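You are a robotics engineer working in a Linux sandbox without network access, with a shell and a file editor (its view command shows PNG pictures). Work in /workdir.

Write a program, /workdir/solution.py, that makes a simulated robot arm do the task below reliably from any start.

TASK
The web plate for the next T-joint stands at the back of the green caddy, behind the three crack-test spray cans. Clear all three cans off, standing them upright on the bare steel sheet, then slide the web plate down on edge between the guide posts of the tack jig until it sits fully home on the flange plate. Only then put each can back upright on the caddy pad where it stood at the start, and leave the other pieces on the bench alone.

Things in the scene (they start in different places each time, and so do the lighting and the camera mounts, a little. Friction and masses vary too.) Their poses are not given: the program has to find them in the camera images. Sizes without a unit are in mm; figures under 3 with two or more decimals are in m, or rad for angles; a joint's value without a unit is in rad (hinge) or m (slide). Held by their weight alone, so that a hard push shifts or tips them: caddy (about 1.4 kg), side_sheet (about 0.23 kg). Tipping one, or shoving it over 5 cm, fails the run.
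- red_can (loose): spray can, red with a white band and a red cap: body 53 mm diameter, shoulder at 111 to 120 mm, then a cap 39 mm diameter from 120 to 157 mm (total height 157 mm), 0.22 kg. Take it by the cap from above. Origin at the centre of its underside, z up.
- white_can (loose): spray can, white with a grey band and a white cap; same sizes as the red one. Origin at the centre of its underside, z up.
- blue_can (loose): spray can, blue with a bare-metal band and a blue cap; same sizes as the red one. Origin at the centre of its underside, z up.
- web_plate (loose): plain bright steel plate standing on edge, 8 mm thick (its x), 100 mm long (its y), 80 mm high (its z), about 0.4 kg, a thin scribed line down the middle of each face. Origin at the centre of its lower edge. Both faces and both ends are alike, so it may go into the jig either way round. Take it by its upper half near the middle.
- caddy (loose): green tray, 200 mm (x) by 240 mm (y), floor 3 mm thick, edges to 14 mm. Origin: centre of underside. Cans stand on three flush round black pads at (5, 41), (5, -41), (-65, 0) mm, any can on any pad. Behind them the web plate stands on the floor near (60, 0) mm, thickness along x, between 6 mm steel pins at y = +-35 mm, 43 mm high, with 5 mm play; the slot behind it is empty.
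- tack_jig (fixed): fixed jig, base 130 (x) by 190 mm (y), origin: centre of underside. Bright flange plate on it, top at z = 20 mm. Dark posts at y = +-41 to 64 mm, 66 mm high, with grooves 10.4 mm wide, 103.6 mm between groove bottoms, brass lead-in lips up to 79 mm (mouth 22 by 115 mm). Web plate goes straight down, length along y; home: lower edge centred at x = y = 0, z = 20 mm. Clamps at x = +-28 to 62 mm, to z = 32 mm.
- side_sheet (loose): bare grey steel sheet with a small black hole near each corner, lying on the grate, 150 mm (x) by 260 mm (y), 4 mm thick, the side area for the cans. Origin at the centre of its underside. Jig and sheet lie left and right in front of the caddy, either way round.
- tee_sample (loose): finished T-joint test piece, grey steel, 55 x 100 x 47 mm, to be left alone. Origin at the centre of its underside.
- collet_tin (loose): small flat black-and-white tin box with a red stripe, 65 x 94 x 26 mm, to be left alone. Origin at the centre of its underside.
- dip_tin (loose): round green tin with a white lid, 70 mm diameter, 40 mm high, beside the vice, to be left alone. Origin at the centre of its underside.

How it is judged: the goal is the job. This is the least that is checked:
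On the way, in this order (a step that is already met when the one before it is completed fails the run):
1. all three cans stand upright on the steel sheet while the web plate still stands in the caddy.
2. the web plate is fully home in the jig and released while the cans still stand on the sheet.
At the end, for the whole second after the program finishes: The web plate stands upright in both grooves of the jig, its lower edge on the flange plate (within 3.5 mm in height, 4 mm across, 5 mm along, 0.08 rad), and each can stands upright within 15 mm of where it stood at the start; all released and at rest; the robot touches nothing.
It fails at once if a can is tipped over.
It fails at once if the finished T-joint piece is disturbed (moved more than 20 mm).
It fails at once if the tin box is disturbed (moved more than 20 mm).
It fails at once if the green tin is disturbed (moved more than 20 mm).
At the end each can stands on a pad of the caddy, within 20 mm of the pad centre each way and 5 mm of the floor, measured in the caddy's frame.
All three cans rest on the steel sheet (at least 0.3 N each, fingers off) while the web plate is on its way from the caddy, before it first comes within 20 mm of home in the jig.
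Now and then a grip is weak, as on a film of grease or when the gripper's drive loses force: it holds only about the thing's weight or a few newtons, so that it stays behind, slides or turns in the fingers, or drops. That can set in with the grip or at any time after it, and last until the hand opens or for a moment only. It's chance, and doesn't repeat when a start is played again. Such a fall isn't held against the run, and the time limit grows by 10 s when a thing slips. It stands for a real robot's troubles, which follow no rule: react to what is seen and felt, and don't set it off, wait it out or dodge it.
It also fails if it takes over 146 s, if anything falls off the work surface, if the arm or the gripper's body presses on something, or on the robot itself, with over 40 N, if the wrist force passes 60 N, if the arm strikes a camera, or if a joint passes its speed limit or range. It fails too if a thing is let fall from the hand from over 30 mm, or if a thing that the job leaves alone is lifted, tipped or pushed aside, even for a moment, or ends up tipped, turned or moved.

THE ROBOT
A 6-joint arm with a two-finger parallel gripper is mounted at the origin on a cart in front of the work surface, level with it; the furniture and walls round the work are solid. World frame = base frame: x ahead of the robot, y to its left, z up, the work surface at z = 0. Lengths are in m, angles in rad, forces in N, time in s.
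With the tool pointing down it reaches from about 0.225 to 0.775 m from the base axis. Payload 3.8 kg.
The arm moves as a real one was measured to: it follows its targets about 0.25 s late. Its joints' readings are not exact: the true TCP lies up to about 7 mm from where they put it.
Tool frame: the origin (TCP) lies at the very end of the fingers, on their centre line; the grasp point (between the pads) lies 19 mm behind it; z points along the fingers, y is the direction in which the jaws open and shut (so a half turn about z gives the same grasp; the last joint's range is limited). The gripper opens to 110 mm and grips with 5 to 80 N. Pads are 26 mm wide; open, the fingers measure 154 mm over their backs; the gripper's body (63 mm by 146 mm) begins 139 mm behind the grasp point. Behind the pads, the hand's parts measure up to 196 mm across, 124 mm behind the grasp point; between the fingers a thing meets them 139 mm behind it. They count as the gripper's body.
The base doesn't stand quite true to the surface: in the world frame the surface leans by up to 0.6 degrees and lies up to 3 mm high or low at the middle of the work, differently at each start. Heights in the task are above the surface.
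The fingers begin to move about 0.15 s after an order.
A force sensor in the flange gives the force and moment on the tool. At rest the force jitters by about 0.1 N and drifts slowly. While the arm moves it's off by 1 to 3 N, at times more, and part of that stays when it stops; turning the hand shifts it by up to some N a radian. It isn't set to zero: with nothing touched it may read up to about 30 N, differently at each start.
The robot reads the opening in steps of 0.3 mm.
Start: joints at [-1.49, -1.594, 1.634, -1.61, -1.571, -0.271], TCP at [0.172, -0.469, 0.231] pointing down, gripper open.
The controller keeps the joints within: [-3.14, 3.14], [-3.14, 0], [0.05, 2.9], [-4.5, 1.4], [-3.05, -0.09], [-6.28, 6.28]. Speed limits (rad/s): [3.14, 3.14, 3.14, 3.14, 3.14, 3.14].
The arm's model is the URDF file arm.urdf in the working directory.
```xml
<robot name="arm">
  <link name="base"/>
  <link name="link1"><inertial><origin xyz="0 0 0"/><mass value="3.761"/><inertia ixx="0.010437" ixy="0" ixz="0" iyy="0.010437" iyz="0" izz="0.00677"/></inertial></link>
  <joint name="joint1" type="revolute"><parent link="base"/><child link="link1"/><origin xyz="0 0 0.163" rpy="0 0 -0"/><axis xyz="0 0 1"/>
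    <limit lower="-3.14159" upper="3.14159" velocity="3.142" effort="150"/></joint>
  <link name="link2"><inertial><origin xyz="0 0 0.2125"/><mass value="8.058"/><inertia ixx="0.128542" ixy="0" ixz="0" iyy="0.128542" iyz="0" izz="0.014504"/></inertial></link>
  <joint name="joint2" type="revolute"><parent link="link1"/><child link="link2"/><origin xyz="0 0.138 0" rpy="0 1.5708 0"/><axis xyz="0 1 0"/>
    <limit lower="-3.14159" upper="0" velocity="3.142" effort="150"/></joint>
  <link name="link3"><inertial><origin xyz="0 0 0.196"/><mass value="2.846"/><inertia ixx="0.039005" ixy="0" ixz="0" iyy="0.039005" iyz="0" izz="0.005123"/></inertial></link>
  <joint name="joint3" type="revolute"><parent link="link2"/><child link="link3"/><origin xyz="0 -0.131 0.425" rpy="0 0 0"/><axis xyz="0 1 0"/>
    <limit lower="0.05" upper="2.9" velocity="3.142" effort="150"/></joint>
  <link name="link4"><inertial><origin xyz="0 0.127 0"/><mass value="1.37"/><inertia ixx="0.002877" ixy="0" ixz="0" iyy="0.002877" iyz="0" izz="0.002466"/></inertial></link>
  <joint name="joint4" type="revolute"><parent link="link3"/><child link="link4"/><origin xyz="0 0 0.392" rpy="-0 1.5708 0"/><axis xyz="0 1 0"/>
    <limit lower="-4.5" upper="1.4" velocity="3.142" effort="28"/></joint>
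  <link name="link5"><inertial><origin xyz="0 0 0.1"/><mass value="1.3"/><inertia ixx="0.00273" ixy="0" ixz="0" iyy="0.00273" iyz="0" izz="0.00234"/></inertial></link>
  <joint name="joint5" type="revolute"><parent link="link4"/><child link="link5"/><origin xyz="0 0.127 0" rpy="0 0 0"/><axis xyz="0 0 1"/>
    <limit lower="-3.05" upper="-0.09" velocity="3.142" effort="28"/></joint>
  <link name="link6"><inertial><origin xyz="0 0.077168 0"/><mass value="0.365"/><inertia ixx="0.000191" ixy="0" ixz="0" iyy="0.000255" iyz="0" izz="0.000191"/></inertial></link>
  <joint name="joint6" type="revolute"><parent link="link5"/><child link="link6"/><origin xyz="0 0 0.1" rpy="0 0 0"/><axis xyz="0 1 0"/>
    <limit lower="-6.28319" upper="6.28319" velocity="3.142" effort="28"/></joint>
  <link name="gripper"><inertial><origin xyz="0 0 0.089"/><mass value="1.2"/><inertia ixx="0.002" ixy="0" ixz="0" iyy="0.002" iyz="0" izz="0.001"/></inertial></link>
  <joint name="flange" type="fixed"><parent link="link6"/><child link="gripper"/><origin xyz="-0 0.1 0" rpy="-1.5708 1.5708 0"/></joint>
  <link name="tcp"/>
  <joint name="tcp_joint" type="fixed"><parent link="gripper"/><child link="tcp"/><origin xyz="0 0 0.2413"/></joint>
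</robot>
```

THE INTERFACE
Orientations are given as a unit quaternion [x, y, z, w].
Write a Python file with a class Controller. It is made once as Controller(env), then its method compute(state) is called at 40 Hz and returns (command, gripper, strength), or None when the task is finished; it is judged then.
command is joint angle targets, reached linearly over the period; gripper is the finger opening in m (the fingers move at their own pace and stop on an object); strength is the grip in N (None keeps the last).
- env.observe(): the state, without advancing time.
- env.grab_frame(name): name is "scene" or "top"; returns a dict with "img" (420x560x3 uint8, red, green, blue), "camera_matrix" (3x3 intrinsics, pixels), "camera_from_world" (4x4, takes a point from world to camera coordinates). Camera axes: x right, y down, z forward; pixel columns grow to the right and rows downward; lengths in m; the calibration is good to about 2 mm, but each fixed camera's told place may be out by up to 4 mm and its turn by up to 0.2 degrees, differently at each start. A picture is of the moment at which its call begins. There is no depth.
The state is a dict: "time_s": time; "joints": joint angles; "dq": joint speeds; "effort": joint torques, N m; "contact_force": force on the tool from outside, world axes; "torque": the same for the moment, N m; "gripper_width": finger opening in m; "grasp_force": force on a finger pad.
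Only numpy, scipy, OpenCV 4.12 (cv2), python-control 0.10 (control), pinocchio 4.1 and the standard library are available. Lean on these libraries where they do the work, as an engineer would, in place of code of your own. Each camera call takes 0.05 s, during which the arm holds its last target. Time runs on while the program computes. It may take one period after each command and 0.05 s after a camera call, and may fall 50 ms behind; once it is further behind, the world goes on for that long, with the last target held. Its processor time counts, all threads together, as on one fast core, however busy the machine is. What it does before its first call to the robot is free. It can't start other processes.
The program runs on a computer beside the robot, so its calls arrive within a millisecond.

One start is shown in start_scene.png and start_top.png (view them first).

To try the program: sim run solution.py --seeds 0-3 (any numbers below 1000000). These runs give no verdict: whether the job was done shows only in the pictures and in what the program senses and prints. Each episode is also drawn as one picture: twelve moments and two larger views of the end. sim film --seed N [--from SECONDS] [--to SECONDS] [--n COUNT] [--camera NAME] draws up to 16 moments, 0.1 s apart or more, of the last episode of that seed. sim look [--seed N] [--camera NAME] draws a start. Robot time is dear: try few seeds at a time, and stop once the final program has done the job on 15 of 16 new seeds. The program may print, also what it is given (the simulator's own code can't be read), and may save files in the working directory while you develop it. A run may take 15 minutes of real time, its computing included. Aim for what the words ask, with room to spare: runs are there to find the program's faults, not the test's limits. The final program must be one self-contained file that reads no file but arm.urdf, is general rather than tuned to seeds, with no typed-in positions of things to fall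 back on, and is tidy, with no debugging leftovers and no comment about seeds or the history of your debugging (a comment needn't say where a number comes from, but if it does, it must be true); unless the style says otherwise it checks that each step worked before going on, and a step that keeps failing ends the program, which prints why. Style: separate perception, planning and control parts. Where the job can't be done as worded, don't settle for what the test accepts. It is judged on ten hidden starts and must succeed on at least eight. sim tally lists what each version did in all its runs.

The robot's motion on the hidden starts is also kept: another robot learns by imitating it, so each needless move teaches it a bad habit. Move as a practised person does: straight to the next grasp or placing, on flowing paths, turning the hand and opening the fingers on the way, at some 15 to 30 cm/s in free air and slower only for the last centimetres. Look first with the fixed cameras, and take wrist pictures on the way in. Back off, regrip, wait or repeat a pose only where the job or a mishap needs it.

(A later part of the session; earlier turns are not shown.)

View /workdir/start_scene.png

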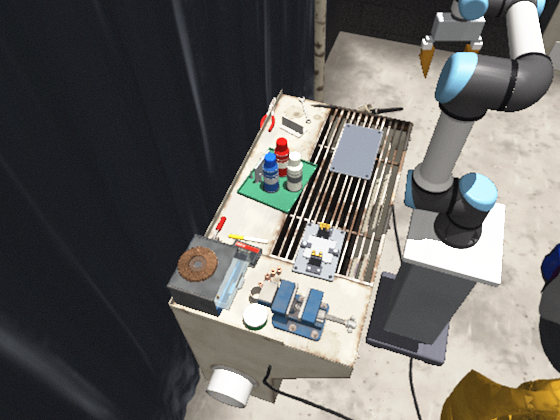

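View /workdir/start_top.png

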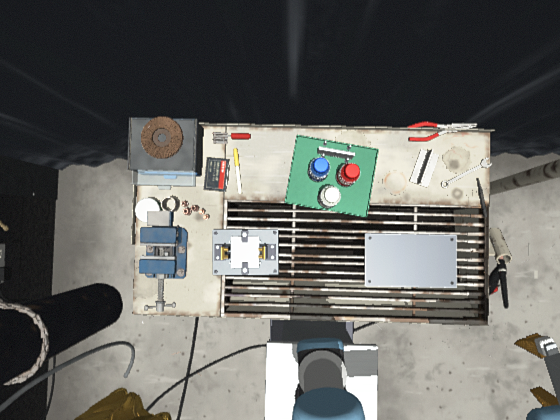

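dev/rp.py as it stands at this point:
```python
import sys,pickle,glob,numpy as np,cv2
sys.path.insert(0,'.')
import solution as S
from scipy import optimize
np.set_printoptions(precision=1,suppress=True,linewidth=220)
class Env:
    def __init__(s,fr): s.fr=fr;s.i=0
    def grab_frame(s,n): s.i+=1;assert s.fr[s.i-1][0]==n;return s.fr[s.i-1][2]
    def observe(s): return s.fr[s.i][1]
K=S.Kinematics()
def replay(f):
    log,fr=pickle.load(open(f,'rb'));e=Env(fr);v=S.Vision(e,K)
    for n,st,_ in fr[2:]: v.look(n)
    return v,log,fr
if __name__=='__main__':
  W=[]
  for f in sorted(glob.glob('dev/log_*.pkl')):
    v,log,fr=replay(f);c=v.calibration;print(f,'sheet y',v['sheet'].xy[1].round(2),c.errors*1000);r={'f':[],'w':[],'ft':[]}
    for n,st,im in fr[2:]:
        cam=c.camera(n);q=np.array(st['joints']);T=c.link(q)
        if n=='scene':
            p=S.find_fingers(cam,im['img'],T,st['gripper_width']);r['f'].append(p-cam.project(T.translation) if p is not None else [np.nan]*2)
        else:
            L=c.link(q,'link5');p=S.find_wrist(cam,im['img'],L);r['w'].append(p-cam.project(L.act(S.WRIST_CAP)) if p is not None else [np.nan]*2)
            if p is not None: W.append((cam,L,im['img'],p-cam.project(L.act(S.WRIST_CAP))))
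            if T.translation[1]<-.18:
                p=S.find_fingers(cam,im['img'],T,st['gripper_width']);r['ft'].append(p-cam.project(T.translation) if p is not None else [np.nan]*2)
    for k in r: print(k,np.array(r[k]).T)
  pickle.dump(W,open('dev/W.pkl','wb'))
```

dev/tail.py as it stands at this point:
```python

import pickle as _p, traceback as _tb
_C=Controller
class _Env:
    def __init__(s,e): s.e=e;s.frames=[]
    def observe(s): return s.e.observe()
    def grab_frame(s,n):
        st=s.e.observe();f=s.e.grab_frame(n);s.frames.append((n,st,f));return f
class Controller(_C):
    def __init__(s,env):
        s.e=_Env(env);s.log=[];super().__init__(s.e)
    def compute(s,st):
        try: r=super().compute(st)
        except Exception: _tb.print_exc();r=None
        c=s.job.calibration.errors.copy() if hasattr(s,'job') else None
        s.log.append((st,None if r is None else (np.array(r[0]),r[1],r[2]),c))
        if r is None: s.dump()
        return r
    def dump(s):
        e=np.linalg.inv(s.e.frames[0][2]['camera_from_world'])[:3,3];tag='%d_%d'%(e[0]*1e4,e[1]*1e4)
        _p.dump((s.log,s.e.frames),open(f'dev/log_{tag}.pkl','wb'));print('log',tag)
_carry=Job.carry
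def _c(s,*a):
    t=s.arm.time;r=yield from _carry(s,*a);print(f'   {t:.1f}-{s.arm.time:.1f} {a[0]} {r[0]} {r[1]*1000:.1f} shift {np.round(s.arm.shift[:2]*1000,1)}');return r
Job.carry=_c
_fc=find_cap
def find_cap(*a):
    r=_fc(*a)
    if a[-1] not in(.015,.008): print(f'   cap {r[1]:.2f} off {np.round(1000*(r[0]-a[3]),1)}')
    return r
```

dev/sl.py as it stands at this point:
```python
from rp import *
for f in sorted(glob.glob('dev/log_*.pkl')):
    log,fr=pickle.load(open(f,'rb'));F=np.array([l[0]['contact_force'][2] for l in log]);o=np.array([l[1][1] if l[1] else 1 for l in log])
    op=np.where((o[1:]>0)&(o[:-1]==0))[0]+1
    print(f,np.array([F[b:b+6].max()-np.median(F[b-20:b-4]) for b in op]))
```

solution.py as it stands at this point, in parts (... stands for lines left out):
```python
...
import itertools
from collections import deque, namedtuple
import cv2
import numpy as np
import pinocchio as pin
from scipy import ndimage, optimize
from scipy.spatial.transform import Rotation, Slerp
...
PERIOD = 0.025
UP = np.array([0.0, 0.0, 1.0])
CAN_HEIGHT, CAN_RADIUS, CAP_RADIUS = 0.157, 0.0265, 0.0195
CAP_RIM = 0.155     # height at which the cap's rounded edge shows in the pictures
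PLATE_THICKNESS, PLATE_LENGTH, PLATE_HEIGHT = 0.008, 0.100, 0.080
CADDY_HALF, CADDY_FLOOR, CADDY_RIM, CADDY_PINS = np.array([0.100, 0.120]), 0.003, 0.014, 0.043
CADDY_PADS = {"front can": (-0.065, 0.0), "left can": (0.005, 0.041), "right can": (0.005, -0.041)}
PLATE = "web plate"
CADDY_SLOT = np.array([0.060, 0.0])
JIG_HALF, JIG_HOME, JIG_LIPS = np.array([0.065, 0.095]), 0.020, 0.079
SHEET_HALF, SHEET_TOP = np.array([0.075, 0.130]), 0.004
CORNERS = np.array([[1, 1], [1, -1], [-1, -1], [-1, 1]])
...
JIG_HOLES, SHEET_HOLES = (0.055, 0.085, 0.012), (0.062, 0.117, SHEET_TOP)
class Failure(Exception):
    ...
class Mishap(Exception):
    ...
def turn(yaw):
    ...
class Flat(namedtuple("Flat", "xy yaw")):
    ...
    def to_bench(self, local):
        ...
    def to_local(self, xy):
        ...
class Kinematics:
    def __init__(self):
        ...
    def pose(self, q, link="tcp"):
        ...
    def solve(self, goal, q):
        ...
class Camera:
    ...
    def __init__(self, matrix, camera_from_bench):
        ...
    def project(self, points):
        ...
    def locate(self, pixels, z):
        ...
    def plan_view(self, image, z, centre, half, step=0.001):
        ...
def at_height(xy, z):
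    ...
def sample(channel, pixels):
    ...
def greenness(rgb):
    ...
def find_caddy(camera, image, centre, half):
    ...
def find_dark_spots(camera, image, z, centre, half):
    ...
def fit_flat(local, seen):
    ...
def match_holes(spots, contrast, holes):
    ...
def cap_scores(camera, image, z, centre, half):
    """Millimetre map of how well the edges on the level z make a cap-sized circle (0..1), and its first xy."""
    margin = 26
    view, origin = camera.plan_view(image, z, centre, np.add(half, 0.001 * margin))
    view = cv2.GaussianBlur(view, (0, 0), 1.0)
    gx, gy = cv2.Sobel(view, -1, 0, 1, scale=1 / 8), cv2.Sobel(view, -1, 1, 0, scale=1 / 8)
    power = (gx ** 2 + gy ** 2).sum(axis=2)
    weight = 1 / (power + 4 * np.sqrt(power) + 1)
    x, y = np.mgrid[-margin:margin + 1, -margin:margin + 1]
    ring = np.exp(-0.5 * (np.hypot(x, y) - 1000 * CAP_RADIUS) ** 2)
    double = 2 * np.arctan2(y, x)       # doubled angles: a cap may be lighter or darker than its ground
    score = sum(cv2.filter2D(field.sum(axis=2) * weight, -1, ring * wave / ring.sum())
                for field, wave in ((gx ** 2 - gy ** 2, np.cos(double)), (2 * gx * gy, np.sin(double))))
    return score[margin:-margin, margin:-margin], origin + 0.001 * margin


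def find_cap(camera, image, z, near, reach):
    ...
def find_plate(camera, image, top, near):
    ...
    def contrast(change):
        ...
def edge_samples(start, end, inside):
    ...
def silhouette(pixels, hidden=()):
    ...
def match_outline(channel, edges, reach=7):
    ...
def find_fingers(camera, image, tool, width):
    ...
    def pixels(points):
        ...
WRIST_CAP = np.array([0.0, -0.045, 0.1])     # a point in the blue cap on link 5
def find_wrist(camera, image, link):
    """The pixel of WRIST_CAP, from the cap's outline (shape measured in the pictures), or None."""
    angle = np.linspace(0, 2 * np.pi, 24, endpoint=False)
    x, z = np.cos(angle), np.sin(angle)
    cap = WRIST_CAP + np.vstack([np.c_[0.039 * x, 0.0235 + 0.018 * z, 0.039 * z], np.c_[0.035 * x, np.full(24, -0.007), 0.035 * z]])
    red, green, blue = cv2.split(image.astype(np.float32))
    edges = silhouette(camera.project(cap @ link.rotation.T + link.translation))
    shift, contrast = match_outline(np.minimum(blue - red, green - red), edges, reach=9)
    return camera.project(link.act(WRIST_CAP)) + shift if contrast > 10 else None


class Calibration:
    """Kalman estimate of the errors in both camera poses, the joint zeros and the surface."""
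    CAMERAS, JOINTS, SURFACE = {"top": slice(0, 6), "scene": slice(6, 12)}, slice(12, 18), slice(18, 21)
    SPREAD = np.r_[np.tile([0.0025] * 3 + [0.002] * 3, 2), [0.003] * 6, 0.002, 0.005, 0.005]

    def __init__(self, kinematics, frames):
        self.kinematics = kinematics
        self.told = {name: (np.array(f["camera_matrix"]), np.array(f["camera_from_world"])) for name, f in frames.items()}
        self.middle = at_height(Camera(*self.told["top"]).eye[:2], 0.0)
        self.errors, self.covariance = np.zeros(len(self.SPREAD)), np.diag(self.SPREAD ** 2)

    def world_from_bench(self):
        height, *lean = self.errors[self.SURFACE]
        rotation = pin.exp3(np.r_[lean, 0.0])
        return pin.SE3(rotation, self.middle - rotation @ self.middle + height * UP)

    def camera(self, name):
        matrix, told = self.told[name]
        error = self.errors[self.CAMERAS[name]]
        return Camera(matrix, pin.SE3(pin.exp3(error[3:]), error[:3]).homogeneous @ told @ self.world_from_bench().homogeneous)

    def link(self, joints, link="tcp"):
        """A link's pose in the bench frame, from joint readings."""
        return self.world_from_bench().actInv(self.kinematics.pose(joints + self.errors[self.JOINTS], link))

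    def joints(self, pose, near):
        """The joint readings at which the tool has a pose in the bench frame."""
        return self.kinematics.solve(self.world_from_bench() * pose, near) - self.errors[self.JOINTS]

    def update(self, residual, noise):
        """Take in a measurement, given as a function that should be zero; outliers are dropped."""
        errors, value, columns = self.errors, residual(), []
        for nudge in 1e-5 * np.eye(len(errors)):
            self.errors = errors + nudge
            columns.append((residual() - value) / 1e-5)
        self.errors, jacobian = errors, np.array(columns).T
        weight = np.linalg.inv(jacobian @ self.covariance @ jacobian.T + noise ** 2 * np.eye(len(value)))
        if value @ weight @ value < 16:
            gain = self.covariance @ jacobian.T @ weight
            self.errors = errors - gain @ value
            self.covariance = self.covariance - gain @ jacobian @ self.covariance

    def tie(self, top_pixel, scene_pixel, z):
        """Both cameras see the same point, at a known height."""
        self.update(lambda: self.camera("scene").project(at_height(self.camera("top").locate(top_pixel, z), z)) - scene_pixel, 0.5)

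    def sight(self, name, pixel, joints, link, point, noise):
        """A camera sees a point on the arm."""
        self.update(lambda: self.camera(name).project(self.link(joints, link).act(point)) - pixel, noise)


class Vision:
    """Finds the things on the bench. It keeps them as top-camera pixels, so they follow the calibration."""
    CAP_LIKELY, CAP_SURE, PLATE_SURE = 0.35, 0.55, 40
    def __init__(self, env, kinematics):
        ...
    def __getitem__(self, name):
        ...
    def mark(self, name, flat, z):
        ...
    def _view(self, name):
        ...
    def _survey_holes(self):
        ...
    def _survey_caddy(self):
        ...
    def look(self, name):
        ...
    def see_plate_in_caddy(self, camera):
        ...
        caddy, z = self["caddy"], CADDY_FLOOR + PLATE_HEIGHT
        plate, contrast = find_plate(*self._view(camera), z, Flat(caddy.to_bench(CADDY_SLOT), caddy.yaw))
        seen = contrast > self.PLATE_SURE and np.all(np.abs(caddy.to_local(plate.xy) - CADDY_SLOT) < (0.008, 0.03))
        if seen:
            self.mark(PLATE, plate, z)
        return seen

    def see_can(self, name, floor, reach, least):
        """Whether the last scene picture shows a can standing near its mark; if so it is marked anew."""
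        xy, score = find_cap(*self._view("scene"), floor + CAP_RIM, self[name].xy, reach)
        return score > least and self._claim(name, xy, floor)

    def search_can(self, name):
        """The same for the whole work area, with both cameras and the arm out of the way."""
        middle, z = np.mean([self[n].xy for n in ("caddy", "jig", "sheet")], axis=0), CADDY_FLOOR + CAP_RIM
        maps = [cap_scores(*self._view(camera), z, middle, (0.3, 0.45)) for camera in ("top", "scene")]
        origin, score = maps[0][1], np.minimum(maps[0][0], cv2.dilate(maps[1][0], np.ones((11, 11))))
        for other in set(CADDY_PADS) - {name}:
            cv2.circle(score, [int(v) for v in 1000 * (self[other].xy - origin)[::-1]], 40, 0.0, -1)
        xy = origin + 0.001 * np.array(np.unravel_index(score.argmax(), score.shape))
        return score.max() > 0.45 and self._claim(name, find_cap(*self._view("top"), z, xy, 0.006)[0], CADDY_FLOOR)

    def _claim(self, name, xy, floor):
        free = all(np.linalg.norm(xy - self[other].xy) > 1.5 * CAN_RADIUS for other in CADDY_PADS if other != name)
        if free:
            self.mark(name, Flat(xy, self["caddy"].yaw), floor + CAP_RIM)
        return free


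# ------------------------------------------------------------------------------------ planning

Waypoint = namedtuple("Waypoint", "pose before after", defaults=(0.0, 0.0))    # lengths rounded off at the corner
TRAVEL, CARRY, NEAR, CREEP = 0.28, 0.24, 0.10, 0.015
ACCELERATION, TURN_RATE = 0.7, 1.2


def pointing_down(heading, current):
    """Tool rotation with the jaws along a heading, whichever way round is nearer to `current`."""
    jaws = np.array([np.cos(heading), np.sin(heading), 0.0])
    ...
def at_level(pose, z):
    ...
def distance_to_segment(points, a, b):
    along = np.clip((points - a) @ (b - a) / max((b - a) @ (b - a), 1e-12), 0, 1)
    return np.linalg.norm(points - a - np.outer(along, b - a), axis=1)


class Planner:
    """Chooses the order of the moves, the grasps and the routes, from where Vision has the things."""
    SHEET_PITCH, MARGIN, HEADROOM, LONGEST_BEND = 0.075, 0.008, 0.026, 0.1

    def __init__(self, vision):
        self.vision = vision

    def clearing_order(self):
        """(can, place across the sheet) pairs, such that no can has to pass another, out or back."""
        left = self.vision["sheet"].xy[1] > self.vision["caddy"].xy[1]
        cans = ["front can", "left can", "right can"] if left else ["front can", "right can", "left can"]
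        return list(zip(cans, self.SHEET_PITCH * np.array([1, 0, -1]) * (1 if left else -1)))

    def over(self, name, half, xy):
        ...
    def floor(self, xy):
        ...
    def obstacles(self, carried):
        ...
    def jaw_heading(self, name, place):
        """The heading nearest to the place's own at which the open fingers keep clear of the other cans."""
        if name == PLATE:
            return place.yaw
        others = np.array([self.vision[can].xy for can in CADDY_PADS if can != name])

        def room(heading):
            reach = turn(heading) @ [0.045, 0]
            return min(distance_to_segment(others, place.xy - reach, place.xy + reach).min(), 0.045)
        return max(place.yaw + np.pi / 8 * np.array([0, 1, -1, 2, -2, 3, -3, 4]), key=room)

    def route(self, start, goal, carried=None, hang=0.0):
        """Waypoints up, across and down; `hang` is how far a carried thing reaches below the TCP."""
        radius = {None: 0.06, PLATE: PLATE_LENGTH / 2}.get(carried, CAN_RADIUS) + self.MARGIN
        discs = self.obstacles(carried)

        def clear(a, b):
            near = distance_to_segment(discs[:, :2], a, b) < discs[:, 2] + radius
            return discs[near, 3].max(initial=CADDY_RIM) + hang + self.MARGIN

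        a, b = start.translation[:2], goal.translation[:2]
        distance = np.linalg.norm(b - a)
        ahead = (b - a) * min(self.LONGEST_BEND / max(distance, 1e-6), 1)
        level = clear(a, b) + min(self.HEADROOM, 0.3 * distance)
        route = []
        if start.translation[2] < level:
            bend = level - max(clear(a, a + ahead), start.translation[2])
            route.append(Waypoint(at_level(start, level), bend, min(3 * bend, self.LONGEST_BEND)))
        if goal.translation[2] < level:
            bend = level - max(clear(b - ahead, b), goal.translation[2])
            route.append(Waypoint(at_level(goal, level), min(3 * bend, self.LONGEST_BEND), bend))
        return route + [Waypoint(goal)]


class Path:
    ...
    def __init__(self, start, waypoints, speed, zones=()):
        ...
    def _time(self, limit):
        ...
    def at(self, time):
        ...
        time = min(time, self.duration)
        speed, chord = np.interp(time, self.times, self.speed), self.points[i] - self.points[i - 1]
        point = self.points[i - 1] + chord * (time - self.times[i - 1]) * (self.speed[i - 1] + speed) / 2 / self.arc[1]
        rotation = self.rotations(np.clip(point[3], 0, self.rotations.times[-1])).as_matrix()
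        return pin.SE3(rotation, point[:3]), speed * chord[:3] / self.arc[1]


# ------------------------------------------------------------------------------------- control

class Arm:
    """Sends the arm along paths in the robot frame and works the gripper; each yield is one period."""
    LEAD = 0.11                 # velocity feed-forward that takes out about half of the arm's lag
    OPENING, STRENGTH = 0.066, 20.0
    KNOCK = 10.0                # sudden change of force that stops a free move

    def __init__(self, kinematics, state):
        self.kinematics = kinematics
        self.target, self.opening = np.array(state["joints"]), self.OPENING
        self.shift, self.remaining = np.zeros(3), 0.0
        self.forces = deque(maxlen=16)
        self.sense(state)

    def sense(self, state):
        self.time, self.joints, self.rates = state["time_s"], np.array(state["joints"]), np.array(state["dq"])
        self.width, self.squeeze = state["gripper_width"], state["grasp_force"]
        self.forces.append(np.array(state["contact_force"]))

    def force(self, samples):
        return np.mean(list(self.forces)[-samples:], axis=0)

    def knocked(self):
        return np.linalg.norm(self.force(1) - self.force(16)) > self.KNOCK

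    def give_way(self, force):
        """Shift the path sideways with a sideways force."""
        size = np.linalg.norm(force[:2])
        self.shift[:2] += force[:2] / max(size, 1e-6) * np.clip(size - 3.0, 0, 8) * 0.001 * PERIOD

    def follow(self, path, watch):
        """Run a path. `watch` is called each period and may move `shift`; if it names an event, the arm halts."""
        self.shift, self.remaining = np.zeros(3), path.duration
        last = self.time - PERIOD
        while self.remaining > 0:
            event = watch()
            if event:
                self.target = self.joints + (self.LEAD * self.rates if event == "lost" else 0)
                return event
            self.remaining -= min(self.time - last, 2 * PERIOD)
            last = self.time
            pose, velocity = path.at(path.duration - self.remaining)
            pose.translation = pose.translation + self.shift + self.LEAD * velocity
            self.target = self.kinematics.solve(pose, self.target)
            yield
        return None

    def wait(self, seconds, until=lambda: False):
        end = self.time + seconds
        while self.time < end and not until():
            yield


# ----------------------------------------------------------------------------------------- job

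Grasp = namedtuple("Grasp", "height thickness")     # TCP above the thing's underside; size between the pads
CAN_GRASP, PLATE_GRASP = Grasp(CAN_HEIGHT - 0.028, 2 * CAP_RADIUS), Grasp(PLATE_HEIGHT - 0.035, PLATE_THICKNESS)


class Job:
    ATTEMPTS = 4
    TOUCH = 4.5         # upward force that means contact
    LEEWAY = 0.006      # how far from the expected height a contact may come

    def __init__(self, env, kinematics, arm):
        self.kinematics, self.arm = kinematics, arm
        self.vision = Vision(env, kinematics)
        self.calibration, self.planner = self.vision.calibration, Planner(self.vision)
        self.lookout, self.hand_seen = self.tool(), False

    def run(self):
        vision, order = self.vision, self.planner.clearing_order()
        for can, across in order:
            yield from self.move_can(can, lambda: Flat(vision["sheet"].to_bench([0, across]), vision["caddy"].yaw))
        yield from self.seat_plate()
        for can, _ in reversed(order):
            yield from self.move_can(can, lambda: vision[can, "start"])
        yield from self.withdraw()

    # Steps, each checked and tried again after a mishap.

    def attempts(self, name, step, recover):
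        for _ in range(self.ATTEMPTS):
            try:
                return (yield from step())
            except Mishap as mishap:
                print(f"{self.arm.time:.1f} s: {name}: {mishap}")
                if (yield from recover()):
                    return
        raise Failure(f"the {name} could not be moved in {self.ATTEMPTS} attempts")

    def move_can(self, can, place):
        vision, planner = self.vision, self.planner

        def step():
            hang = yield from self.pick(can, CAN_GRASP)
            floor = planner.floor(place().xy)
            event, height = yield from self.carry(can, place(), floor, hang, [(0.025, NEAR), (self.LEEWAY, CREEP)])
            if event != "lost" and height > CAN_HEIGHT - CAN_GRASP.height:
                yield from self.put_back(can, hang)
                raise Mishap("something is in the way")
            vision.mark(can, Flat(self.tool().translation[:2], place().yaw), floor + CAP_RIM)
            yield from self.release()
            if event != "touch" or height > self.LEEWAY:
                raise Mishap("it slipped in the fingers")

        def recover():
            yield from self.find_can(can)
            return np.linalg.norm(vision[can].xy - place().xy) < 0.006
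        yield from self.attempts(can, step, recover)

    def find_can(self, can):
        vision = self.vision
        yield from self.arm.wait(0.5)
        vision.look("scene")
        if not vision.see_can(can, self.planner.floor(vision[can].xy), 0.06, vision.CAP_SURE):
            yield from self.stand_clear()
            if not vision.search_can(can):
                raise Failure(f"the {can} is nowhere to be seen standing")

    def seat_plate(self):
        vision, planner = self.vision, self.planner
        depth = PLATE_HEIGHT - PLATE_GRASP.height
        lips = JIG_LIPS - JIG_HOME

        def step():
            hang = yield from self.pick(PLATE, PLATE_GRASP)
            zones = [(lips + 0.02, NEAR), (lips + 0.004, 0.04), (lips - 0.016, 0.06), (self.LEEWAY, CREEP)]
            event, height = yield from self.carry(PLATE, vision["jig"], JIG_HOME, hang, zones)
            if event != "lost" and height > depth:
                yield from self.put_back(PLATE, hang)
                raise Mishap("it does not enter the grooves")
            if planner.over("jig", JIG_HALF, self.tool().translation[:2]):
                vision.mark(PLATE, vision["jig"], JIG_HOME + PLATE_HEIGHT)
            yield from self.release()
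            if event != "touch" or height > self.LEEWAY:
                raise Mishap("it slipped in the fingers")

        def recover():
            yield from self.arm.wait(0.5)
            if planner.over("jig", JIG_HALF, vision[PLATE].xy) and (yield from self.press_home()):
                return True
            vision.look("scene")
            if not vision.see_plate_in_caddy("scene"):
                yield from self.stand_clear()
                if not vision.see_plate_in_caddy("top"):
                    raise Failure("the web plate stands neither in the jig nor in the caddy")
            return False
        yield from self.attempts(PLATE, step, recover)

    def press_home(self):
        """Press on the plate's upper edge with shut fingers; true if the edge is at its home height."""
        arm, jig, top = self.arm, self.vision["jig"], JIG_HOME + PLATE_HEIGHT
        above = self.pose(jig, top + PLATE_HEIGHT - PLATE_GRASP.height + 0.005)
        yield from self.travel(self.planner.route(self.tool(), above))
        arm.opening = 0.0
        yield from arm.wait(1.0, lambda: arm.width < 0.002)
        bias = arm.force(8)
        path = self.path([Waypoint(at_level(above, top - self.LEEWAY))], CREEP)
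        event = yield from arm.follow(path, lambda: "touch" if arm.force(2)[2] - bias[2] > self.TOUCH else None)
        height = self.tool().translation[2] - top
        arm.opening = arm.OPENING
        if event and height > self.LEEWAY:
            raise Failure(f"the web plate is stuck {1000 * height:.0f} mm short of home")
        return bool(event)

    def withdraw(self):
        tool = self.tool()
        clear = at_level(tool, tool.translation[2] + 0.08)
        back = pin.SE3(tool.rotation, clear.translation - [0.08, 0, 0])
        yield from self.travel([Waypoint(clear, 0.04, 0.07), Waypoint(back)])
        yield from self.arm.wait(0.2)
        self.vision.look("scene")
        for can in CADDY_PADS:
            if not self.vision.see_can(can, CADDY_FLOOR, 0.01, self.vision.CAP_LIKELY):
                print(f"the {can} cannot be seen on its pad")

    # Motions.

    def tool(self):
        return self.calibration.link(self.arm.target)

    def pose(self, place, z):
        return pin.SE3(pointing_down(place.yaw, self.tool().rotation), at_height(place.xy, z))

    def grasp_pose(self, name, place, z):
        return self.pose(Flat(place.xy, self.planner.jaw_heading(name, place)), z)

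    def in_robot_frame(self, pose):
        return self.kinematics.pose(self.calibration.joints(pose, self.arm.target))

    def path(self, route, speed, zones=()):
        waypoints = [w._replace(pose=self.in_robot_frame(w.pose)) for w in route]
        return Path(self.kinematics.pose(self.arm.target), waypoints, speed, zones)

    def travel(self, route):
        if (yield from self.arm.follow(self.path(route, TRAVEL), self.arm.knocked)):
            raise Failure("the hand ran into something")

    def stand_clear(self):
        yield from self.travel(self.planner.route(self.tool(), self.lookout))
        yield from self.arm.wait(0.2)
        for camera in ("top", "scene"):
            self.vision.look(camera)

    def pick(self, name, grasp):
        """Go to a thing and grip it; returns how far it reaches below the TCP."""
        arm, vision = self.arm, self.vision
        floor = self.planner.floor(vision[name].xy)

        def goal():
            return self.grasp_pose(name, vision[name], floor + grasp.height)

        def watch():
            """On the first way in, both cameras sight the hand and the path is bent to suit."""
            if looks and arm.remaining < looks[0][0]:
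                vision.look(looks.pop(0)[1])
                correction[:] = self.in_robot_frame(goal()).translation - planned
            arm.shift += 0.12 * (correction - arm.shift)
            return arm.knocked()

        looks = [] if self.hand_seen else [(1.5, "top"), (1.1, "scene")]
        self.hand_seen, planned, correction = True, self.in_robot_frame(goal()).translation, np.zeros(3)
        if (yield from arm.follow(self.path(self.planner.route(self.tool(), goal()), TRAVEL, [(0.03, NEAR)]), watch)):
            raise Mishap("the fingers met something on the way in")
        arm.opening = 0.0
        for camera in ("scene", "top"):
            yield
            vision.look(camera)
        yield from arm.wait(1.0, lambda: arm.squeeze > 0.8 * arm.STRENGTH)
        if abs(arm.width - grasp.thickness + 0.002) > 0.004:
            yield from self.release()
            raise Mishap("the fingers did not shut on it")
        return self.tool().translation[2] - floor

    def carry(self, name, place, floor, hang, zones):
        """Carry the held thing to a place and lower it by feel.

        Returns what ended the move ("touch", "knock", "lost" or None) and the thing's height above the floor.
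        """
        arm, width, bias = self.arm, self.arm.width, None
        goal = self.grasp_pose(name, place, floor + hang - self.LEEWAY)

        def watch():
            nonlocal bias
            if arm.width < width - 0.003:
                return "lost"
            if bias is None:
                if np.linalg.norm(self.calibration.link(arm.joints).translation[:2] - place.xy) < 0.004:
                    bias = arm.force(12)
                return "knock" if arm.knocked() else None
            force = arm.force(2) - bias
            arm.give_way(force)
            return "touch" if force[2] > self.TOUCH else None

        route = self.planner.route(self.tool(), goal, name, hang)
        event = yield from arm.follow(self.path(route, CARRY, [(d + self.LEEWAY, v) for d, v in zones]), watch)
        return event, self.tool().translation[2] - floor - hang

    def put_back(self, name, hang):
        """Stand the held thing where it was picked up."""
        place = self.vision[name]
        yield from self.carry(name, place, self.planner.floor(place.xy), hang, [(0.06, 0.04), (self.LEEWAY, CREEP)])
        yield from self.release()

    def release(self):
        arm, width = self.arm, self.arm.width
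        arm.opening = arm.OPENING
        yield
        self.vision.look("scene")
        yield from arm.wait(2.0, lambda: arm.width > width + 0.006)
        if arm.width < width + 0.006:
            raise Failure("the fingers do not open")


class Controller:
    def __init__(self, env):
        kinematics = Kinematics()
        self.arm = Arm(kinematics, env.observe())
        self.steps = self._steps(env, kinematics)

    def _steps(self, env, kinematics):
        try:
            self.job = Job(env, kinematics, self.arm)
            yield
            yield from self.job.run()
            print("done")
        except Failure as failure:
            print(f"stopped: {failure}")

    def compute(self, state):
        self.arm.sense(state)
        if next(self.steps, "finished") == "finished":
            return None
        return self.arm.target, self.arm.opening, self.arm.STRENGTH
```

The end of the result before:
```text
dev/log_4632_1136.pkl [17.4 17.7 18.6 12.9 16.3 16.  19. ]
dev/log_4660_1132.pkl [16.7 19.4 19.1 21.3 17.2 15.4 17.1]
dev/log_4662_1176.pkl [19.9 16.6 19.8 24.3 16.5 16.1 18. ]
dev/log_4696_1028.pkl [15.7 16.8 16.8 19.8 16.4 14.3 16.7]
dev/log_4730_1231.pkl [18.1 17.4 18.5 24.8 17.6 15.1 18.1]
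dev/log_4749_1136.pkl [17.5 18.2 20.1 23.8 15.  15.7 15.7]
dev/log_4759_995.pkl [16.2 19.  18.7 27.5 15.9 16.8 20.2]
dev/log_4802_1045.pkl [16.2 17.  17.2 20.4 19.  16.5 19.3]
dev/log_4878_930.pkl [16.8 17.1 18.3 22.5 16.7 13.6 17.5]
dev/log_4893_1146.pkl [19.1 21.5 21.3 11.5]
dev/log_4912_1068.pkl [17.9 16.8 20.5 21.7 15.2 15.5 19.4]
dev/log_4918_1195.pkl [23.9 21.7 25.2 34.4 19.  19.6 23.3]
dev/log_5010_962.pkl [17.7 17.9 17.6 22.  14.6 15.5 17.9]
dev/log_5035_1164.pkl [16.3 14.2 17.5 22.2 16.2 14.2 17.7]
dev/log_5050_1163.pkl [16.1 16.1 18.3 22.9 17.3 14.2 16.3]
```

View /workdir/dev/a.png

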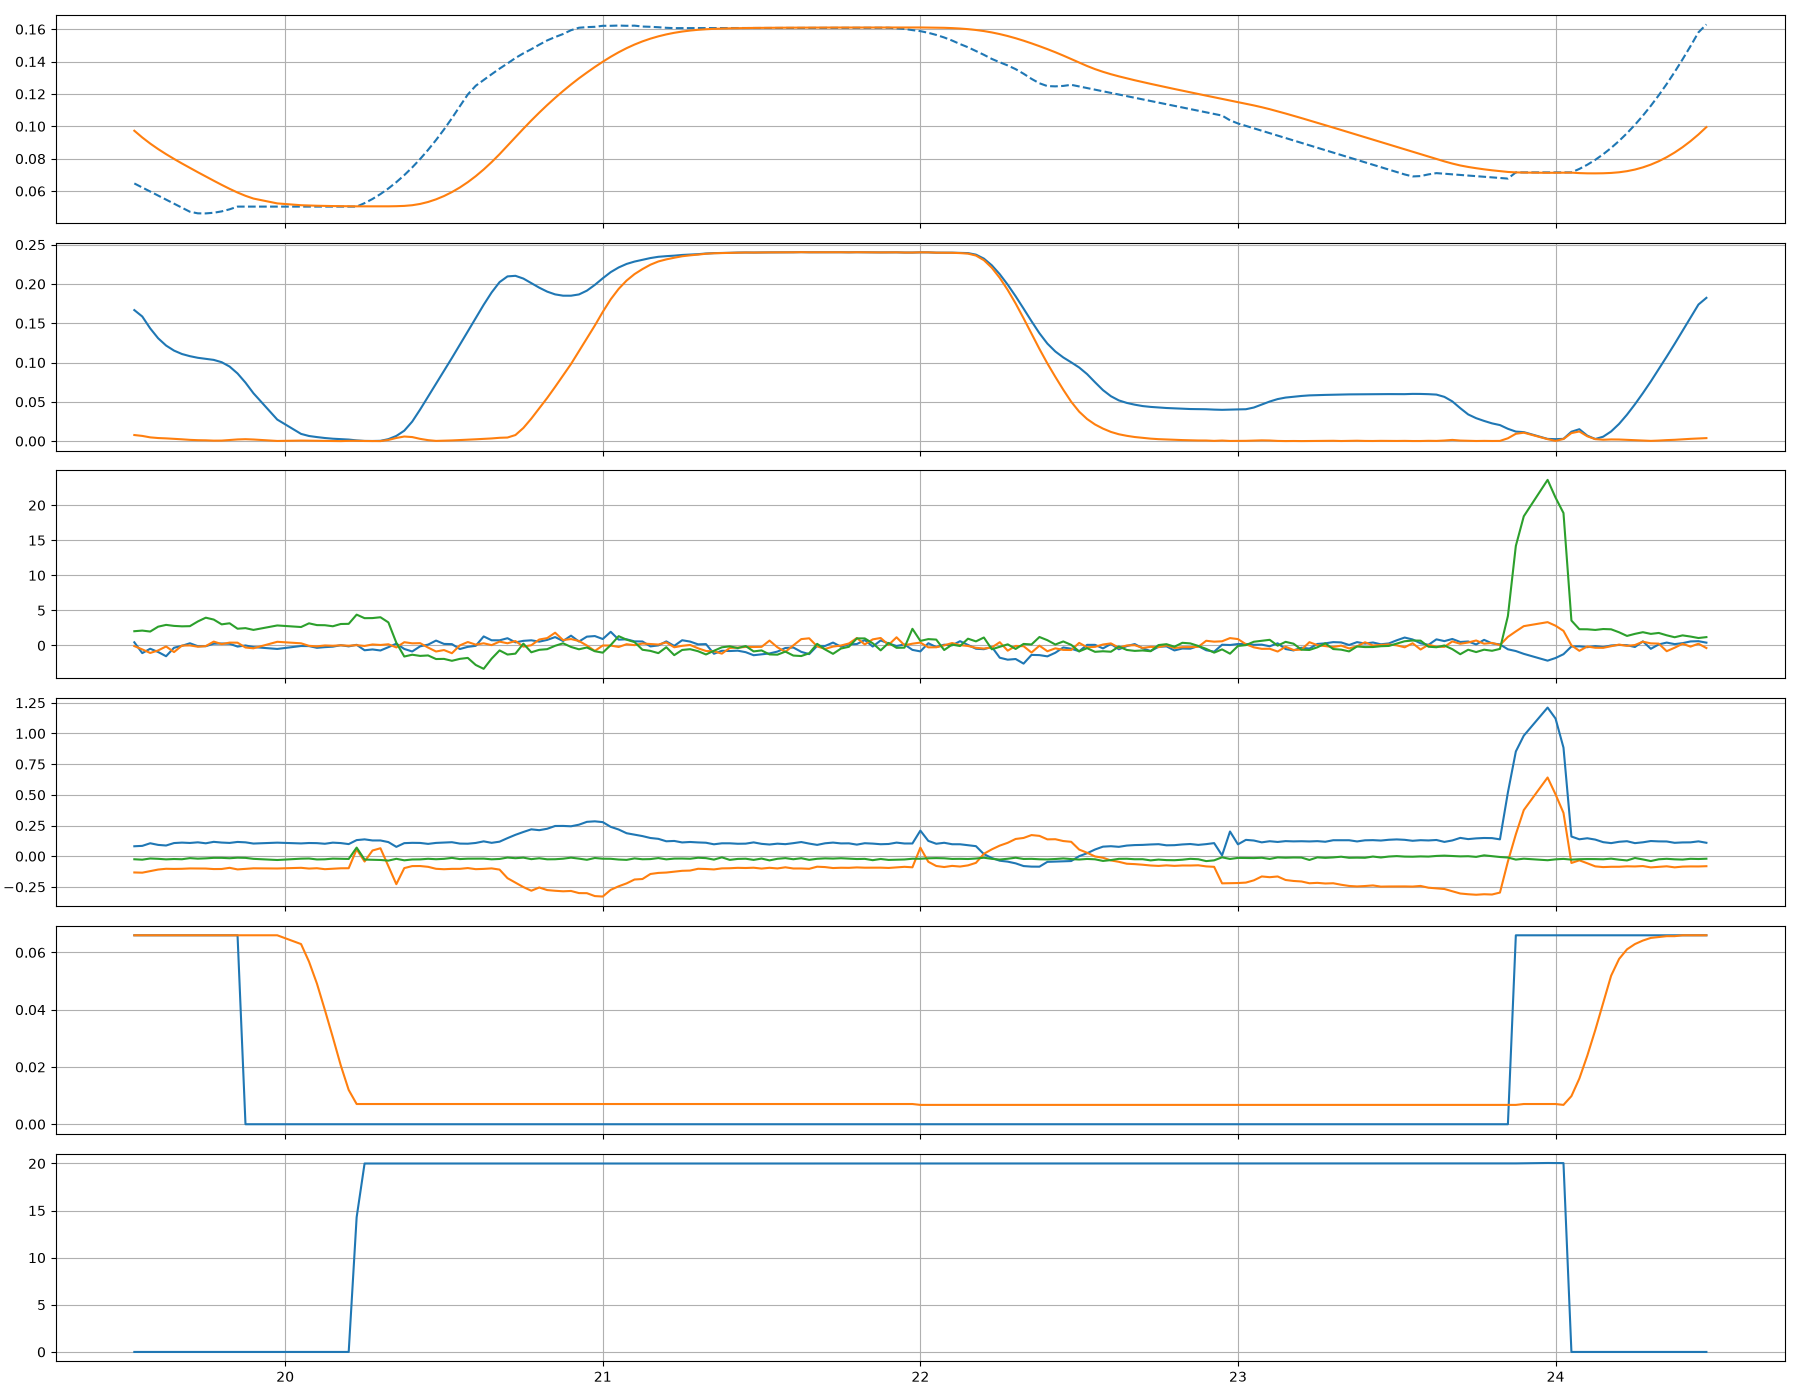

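```bash
cd /workdir; python - <<'E'
s=open('solution.py').read()
s=s.replace('''        self.update(lambda: self.camera(name).project(self.link(joints, link).act(point)) - pixel, noise)
''','''        self.update(lambda: self.camera(name).project(self.link(joints, link).act(point)) - pixel, noise)

    def touch(self, picked, placed, rise):
        """A thing gripped at one set of joint readings met a floor `rise` higher at another."""
        self.update(lambda: self.link(placed).translation[2:] - self.link(picked).translation[2:] - rise, 0.0007)
''')
s=s.replace("SHEET_PITCH, MARGIN, HEADROOM, LONGEST_BEND = 0.075, 0.008, 0.026, 0.1","""SHEET_PITCH, MARGIN, HEADROOM, LONGEST_BEND = 0.075, 0.008, 0.026, 0.1
    PLATE_SAG = 0.016       # extra clearance, in case the plate has slid down in the fingers""")
s=s.replace("""        discs = self.obstacles(carried)

""","""        discs = self.obstacles(carried)
        hang += self.PLATE_SAG if carried == PLATE else 0.0

""")
a=s.index("    def see_can(");b=s.index("# ------------------------------------------------------------------------------------ planning")
s=s[:a]+'''    def see_can(self, name, floor, reach, least):
        """Whether the last scene picture shows a can standing near its mark, which is moved if clearly off."""
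        near = self[name]
        xy, score = find_cap(*self._view("scene"), floor + CAP_RIM, near.xy, reach)
        seen = score > least and all(np.linalg.norm(xy - other) > 1.5 * CAN_RADIUS for other in self.other_cans(name))
        if seen and np.linalg.norm(xy - near.xy) > 0.005:
            self.mark(name, Flat(xy, near.yaw), floor + CAP_RIM)
        return seen

    def search_can(self, name):
        """Whether both cameras show a can standing anywhere in the work area; if so it is marked there."""
        middle, z = np.mean([self[n].xy for n in ("caddy", "jig", "sheet")], axis=0), CADDY_FLOOR + CAP_RIM
        (top, origin), (scene, _) = (cap_scores(*self._view(camera), z, middle, (0.3, 0.45)) for camera in ("top", "scene"))
        score = (top + cv2.dilate(scene, np.ones((11, 11)))) / 2
        for other in self.other_cans(name):
            cv2.circle(score, [int(v) for v in 1000 * (other - origin)[::-1]], 40, 0.0, -1)
        seen = score.max() > self.CAP_SURE
        if seen:
            near = origin + 0.001 * np.array(np.unravel_index(score.argmax(), score.shape))
            self.mark(name, Flat(find_cap(*self._view("top"), z, near, 0.006)[0], self["caddy"].yaw), z)
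        return seen

    def other_cans(self, name):
        return np.array([self[can].xy for can in CADDY_PADS if can != name])


'''+s[b:]
s=s.replace("others = np.array([self.vision[can].xy for can in CADDY_PADS if can != name])","others = self.vision.other_cans(name)")
s=s.replace("CAP_LIKELY, CAP_SURE, PLATE_SURE = 0.35, 0.55, 40","CAP_LIKELY, CAP_SURE, PLATE_SURE = 0.35, 0.5, 40")
a=s.index("# ------------------------------------------------------------------------------------- control")
s=s[:a]+'''# ------------------------------------------------------------------------------------- control

class Arm:
    """Sends the arm along paths in the robot frame and works the gripper; each yield is one period."""
    LEAD = 0.11                 # velocity feed-forward that takes out about half of the arm's lag
    OPENING, STRENGTH = 0.066, 20.0
    KNOCK = 10.0                # sudden change of force that stops a free move

    def __init__(self, kinematics, state):
        self.kinematics = kinematics
        self.target, self.opening = np.array(state["joints"]), self.OPENING
        self.shift, self.elapsed, self.remaining = np.zeros(3), 0.0, 0.0
        self.forces, self.squeezes = deque(maxlen=16), deque(maxlen=4)
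        self.sense(state)

    def sense(self, state):
        self.time, self.joints, self.rates = state["time_s"], np.array(state["joints"]), np.array(state["dq"])
        self.width = state["gripper_width"]
        self.forces.append(np.array(state["contact_force"]))
        self.squeezes.append(state["grasp_force"])

    def force(self, samples):
        return np.mean(list(self.forces)[-samples:], axis=0)

    def under_way(self):
        """Whether the recent forces no longer hold the contact from which this move began."""
        return self.elapsed > 0.5

    def sinking(self):
        now, soon = (self.kinematics.pose(self.joints + t * self.rates).translation[2] for t in (0.0, 0.1))
        return soon < now - 0.001

    def knocked(self):
        return self.under_way() and np.linalg.norm(self.forces[-1] - np.median(self.forces, axis=0)) > self.KNOCK

    def gripping(self):
        return max(self.squeezes) > 0.6 * self.STRENGTH

    def give_way(self, force):
        """Shift the path sideways with a sideways force."""
        size = np.linalg.norm(force[:2])
        self.shift[:2] += force[:2] / max(size, 1e-6) * np.clip(size - 2.5, 0, 8) * 0.001 * PERIOD

    def follow(self, path, watch):
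        """Run a path. `watch` is called each period and may move `shift`; if it gives an event, the arm halts."""
        self.shift, self.elapsed, self.remaining = np.zeros(3), 0.0, path.duration
        last = self.time - PERIOD
        while self.remaining > 0:
            event = watch()
            if event:
                glide = event in ("lost", "weak")       # nothing is in the way, so there is no need to stop dead
                self.target = self.joints + glide * self.LEAD * self.rates
                return event
            self.elapsed += min(self.time - last, 2 * PERIOD)
            self.remaining, last = path.duration - self.elapsed, self.time
            pose, velocity = path.at(self.elapsed)
            pose.translation = pose.translation + self.shift + self.LEAD * velocity
            self.target = self.kinematics.solve(pose, self.target)
            yield
        return None

    def wait(self, seconds, until=lambda: False):
        end = self.time + seconds
        while self.time < end and not until():
            yield


# ----------------------------------------------------------------------------------------- job

Grasp = namedtuple("Grasp", "height depth width")       # TCP above the underside and below the top; opening read
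CAN_GRASP, PLATE_GRASP = Grasp(CAN_HEIGHT - 0.028, 0.028, 0.037), Grasp(PLATE_HEIGHT - 0.035, 0.035, 0.007)
Hold = namedtuple("Hold", "name joints floor width")    # how and where a thing was gripped
Ending = namedtuple("Ending", "event height force")     # what ended a carry, and how high above its floor the thing was


class Job:
    ATTEMPTS = 4
    TOUCH, BRUSH = 4.5, 14.0    # upward force that means contact; the most that a lead-in lip may give
    LEEWAY = 0.006              # how far from the expected height a contact may come
    ON_SHEET, ON_PAD = 0.02, 0.008      # how far from its place a can may stand
    SET_DOWN = [(0.025, 0.08), (LEEWAY, CREEP)]     # (height, speed) zones
    SLIDE_IN = [(JIG_LIPS - JIG_HOME + 0.02, NEAR), (JIG_LIPS - JIG_HOME + 0.004, 0.045), (LEEWAY, CREEP)]

    def __init__(self, env, kinematics, arm):
        self.kinematics, self.arm = kinematics, arm
        self.vision = Vision(env, kinematics)
        self.calibration, self.planner = self.vision.calibration, Planner(self.vision)
        self.lookout, self.hand_seen = self.tool(), False

    def run(self):
        on_sheet = self.planner.sheet_places()
        on_pads = {can: (can, "start") for can in reversed(on_sheet)}
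        for can, place in on_sheet.items():
            yield from self.move_can(can, place, self.ON_SHEET)
        yield from self.repeat(PLATE, lambda: self.seat_plate(on_sheet), self.recover_plate)
        for can, place in on_pads.items():
            yield from self.move_can(can, place, self.ON_PAD)
        yield from self.repeat("cans", lambda: self.finish(on_pads))

    # Steps: each checks its own result and raises Mishap if it is to be tried again.

    def repeat(self, name, step, recover=None):
        """Try a step until it works; `recover` takes stock after a mishap and may find the step done after all."""
        for _ in range(self.ATTEMPTS):
            try:
                return (yield from step())
            except Mishap as mishap:
                print(f"{self.arm.time:.1f} s, {name}: {mishap}")
                if recover and (yield from recover()):
                    return None
        raise Failure(f"{name}: no success in {self.ATTEMPTS} attempts")

    def move_can(self, can, place, tolerance):
        def recover():
            yield from self.find_can(can)
            return self.distance(can, place) < tolerance
        yield from self.repeat(can, lambda: self.shift_can(can, place), recover)

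    def shift_can(self, can, place):
        vision = self.vision
        hold = yield from self.pick(can, CAN_GRASP)
        floor = self.planner.floor(vision[place].xy)
        end = yield from self.carry(hold, vision[place], floor, self.SET_DOWN, self.TOUCH)
        yield from self.put_back_if_stopped(hold, end, CAN_GRASP)
        landed = end.event == "touch" and end.height < self.LEEWAY
        if landed:
            self.calibration.touch(hold.joints, self.arm.joints, floor - hold.floor)
        vision.mark(can, Flat(self.calibration.link(self.arm.joints).translation[:2], vision[place].yaw), floor + CAP_RIM)
        yield from self.release()
        if not landed:
            raise Mishap("it slipped in the fingers")

    def find_can(self, can):
        vision = self.vision
        yield from self.arm.wait(0.6)
        vision.look("scene")
        if not vision.see_can(can, self.planner.floor(vision[can].xy), 0.06, vision.CAP_SURE):
            yield from self.stand_clear()
            if not vision.search_can(can):
                raise Failure(f"the {can} is not to be seen standing anywhere")

    def check_cans(self, places, tolerance):
        """Check the cans against the last scene picture, and put right any that is out of place."""
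        vision = self.vision
        for can, place in places.items():
            seen = vision.see_can(can, self.planner.floor(vision[place].xy), 0.03, vision.CAP_LIKELY)
            if seen and self.distance(can, place) < tolerance:
                continue
            yield from self.release()
            yield from self.find_can(can)
            if self.distance(can, place) > tolerance:
                yield from self.move_can(can, place, tolerance)
            raise Mishap(f"the {can} was not seen in its place")

    def seat_plate(self, on_sheet):
        hold = yield from self.pick(PLATE, PLATE_GRASP)
        yield from self.check_cans(on_sheet, self.ON_SHEET)
        place = self.vision["jig"]
        for _ in range(self.ATTEMPTS):
            end = yield from self.carry(hold, place, JIG_HOME, self.SLIDE_IN, self.BRUSH)
            sideways = np.linalg.norm(end.force[:2])
            if end.event != "touch" or end.height < PLATE_GRASP.depth or sideways < 0.2 * end.force[2]:
                break
            # Caught on a lead-in lip, which pushes the plate towards the groove: aim further that way.
            place = Flat(self.tool().translation[:2] + 0.002 * end.force[:2] / sideways, place.yaw)
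        yield from self.put_back_if_stopped(hold, end, PLATE_GRASP)
        if self.planner.over("jig", JIG_HALF, self.tool().translation[:2]):
            self.vision.mark(PLATE, self.vision["jig"], JIG_HOME + PLATE_HEIGHT)
        yield from self.release()
        if end.event != "touch" or end.height > self.LEEWAY:
            raise Mishap("it slipped in the fingers")

    def recover_plate(self):
        vision = self.vision
        yield from self.arm.wait(0.4)
        if self.planner.over("jig", JIG_HALF, vision[PLATE].xy) and (yield from self.press_home()):
            return True
        vision.look("scene")
        if not vision.see_plate_in_caddy("scene"):
            yield from self.stand_clear()
            if not vision.see_plate_in_caddy("top"):
                raise Failure("the web plate stands neither in the jig nor in the caddy")
        return False

    def press_home(self):
        """Press on the plate's upper edge with shut fingers; true if the edge is there, at its home height."""
        arm, top = self.arm, JIG_HOME + PLATE_HEIGHT
        above = self.pose(self.vision["jig"], top + PLATE_GRASP.depth + 0.005)
        yield from self.travel(self.planner.route(self.tool(), above))
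        arm.opening = 0.0
        yield from arm.wait(1.0, lambda: arm.width < 0.002)
        bias = arm.force(4)
        path = self.path([Waypoint(at_level(above, top - self.LEEWAY))], CREEP)
        touched = yield from arm.follow(path, lambda: arm.force(2)[2] - bias[2] > self.TOUCH)
        height = self.tool().translation[2] - top
        if touched and height > self.LEEWAY:
            raise Failure(f"the web plate is stuck {1000 * height:.0f} mm short of home")
        yield from self.travel([Waypoint(at_level(above, top + 0.015))])
        arm.opening = arm.OPENING
        return touched

    def finish(self, on_pads):
        """Take the hand up and back, out of the scene camera's view of the cans, and check them."""
        tool = self.tool()
        clear = at_level(tool, CADDY_FLOOR + CAN_HEIGHT + 0.05)
        if tool.translation[2] < clear.translation[2]:
            back = pin.SE3(tool.rotation, clear.translation - [0.08, 0, 0])
            yield from self.travel([Waypoint(clear, 0.04, 0.07), Waypoint(back)])
        yield from self.arm.wait(0.2)
        self.vision.look("scene")
        yield from self.check_cans(on_pads, self.ON_PAD)

    # Motions.

    def tool(self):
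        return self.calibration.link(self.arm.target)

    def distance(self, name, other):
        return np.linalg.norm(self.vision[name].xy - self.vision[other].xy)

    def pose(self, place, z):
        return pin.SE3(pointing_down(place.yaw, self.tool().rotation), at_height(place.xy, z))

    def grasp_pose(self, name, place, z):
        return self.pose(Flat(place.xy, self.planner.jaw_heading(name, place)), z)

    def in_robot_frame(self, pose):
        return self.kinematics.pose(self.calibration.joints(pose, self.arm.target))

    def path(self, route, speed, zones=()):
        waypoints = [w._replace(pose=self.in_robot_frame(w.pose)) for w in route]
        return Path(self.kinematics.pose(self.arm.target), waypoints, speed, zones)

    def travel(self, route):
        if (yield from self.arm.follow(self.path(route, TRAVEL), self.arm.knocked)):
            raise Failure("the hand ran into something")

    def stand_clear(self):
        """Go back to the start pose, where neither camera's view is blocked, and look with both."""
        yield from self.travel(self.planner.route(self.tool(), self.lookout))
        yield from self.arm.wait(0.2)
        for camera in ("top", "scene"):
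            self.vision.look(camera)

    def pick(self, name, grasp):
        """Go to a thing and grip it."""
        arm, vision = self.arm, self.vision
        floor = self.planner.floor(vision[name].xy)

        def goal():
            return self.grasp_pose(name, vision[name], floor + grasp.height)

        def watch():
            if looks and arm.remaining < looks[0][0]:
                vision.look(looks.pop(0)[1])
                correction[:] = self.in_robot_frame(goal()).translation - planned
            arm.shift += 0.12 * (correction - arm.shift)
            return arm.knocked()

        # On the first way in, both cameras sight the hand and the path is bent to suit.
        looks = [] if self.hand_seen else [(1.5, "top"), (1.1, "scene")]
        self.hand_seen = True
        planned, correction = self.in_robot_frame(goal()).translation, np.zeros(3)
        path = self.path(self.planner.route(self.tool(), goal()), TRAVEL, [(0.03, NEAR)])
        if (yield from arm.follow(path, watch)):
            raise Mishap("the fingers met something on the way in")
        arm.opening = 0.0
        for camera in ("scene", "top"):
            yield
            vision.look(camera)
        yield from arm.wait(1.0, arm.gripping)
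        if not arm.gripping() or abs(arm.width - grasp.width) > 0.004:
            yield from self.release()
            raise Mishap("the fingers did not take hold")
        return Hold(name, arm.target, floor, arm.width)

    def carry(self, hold, place, floor, zones, early_touch):
        """Carry the held thing to a place and lower it by feel; `early_touch` is the force that stops it on the way down.

        It ends with "touch", "knock" (on the way), "weak" (grip, at lift-off), "lost", or None if nothing was felt.
        """
        arm, bias = self.arm, None
        origin = self.calibration.link(hold.joints).translation
        hang = origin[2] - hold.floor

        def watch():
            nonlocal bias
            tool = self.calibration.link(arm.joints).translation
            if arm.width < hold.width - 0.003:
                return "lost"
            if np.linalg.norm(tool[:2] - origin[:2]) < 0.02 < np.linalg.norm(place.xy - origin[:2]) and not arm.gripping():
                return "weak"
            if bias is None:
                if arm.under_way() and arm.sinking() and np.linalg.norm(tool[:2] - place.xy) < 0.004:
                    bias = arm.force(12)
                return "knock" if arm.knocked() else None
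            force = arm.force(2) - bias
            arm.give_way(force)
            return "touch" if force[2] > (self.TOUCH if tool[2] - floor - hang < self.LEEWAY else early_touch) else None

        goal = self.grasp_pose(hold.name, place, floor + hang - self.LEEWAY)
        route = self.planner.route(self.tool(), goal, hold.name, hang)
        event = yield from arm.follow(self.path(route, CARRY, [(z + self.LEEWAY, speed) for z, speed in zones]), watch)
        force = np.zeros(3) if bias is None else arm.force(2) - bias
        return Ending(event, self.tool().translation[2] - floor - hang, force)

    def put_back_if_stopped(self, hold, end, grasp):
        """If a carry ended too high for the thing to be let go, stand it where it came from."""
        if end.event == "lost" or (end.event != "weak" and end.height < grasp.depth):
            return
        zones = [(0.06, 0.04), (self.LEEWAY, CREEP)]
        back = yield from self.carry(hold, self.vision[hold.name], hold.floor, zones, self.TOUCH)
        if back.event != "lost" and back.height > grasp.depth:
            raise Failure(f"the {hold.name} can be neither placed nor put back")
        yield from self.release()
        raise Mishap("the grip was weak" if end.event == "weak" else "something was in its way")

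    def release(self):
        arm = self.arm
        free, arm.opening = min(arm.width + 0.006, arm.OPENING - 0.003), arm.OPENING
        yield
        self.vision.look("scene")
        yield from arm.wait(2.0, lambda: arm.width > free)
        if arm.width <= free:
            raise Failure("the fingers do not open")


class Controller:
    def __init__(self, env):
        kinematics = Kinematics()
        self.arm = Arm(kinematics, env.observe())
        self.steps = self._steps(env, kinematics)

    def _steps(self, env, kinematics):
        try:
            self.job = Job(env, kinematics, self.arm)
            yield
            yield from self.job.run()
            print("done: the plate was felt home and the cans are seen back on their pads")
        except Failure as failure:
            print(f"stopped: {failure}")

    def compute(self, state):
        self.arm.sense(state)
        if next(self.steps, "finished") == "finished":
            return None
        return self.arm.target, self.arm.opening, self.arm.STRENGTH
'''
a=s.index("    def clearing_order(");b=s.index("    def over(")
s=s[:a]+'''    def sheet_places(self):
        """Mark a place on the sheet for each can, in an order such that none has to pass another, out or back."""
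        vision = self.vision
        sheet, caddy = vision["sheet"], vision["caddy"]
        side = np.sign(sheet.xy[1] - caddy.xy[1])
        cans = sorted(CADDY_PADS, key=lambda can: (CADDY_PADS[can][0], -side * CADDY_PADS[can][1]))
        for can, across in zip(cans, (side, 0, -side)):
            vision.mark((can, "sheet"), Flat(sheet.to_bench([0, across * self.SHEET_PITCH]), caddy.yaw), SHEET_TOP)
        return {can: (can, "sheet") for can in cans}

'''+s[b:]
open('solution.py','w').write(s)
t=open('dev/tail.py').read().replace("{a[0]} {r[0]}","{a[0].name} {r[0]} F{np.round(r[2],1)}")
open('dev/tail.py','w').write(t)
E
cat > dev/cs.py <<'E'
from rp import *
import inspect
src=inspect.getsource(S.cap_scores)
R=[replay(f) for f in sorted(glob.glob('dev/log_*.pkl'))]
for k in('4 * np.sqrt(power) + 1','2 * np.sqrt(power) + 0.5','1 * np.sqrt(power) + 0.3'):
    exec(src.replace('4 * np.sqrt(power) + 1',k),S.__dict__);T=[];F=[];SE=[]
    for v,log,fr in R:
        cam=v.calibration.camera('scene');sc=[x for x in fr[2:] if x[0]=='scene']
        if len(sc)<16: continue
        s=v['sheet']
        T+=[S.find_cap(cam,sc[7][2]['img'],.159,s.to_bench([0,y]),.03)[1] for y in(-.075,0,.075)]+[S.find_cap(cam,sc[15][2]['img'],.158,v[c].xy,.006)[1] for c in S.CADDY_PADS]
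        F+=[S.find_cap(cam,sc[15][2]['img'],.159,s.to_bench([0,y]),.03)[1] for y in(-.075,0,.075)]+[S.find_cap(cam,sc[7][2]['img'],.158,v[c].xy,.03)[1] for c in S.CADDY_PADS]
    print(k,(100*np.sort(T)[:10]),100*np.sort(F)[-10:])
E
python dev/cs.py
```

```text
4 * np.sqrt(power) + 1 [25.8 30.7 31.8 35.6 36.1 37.  42.1 43.8 47.8 51.2] [37.9 38.4 39.2 41.  41.1 42.4 43.3 43.8 44.5 47. ]
2 * np.sqrt(power) + 0.5 [29.1 35.5 35.6 37.  38.4 39.6 45.  53.  55.5 56.2] [42.3 42.5 44.2 44.8 45.7 47.9 48.1 48.4 49.4 52.2]
1 * np.sqrt(power) + 0.3 [31.2 37.7 38.3 39.6 39.8 41.8 46.7 58.5 59.6 61.9] [45.1 45.8 46.8 47.8 49.5 50.2 51.8 52.1 53.3 55.4]
```

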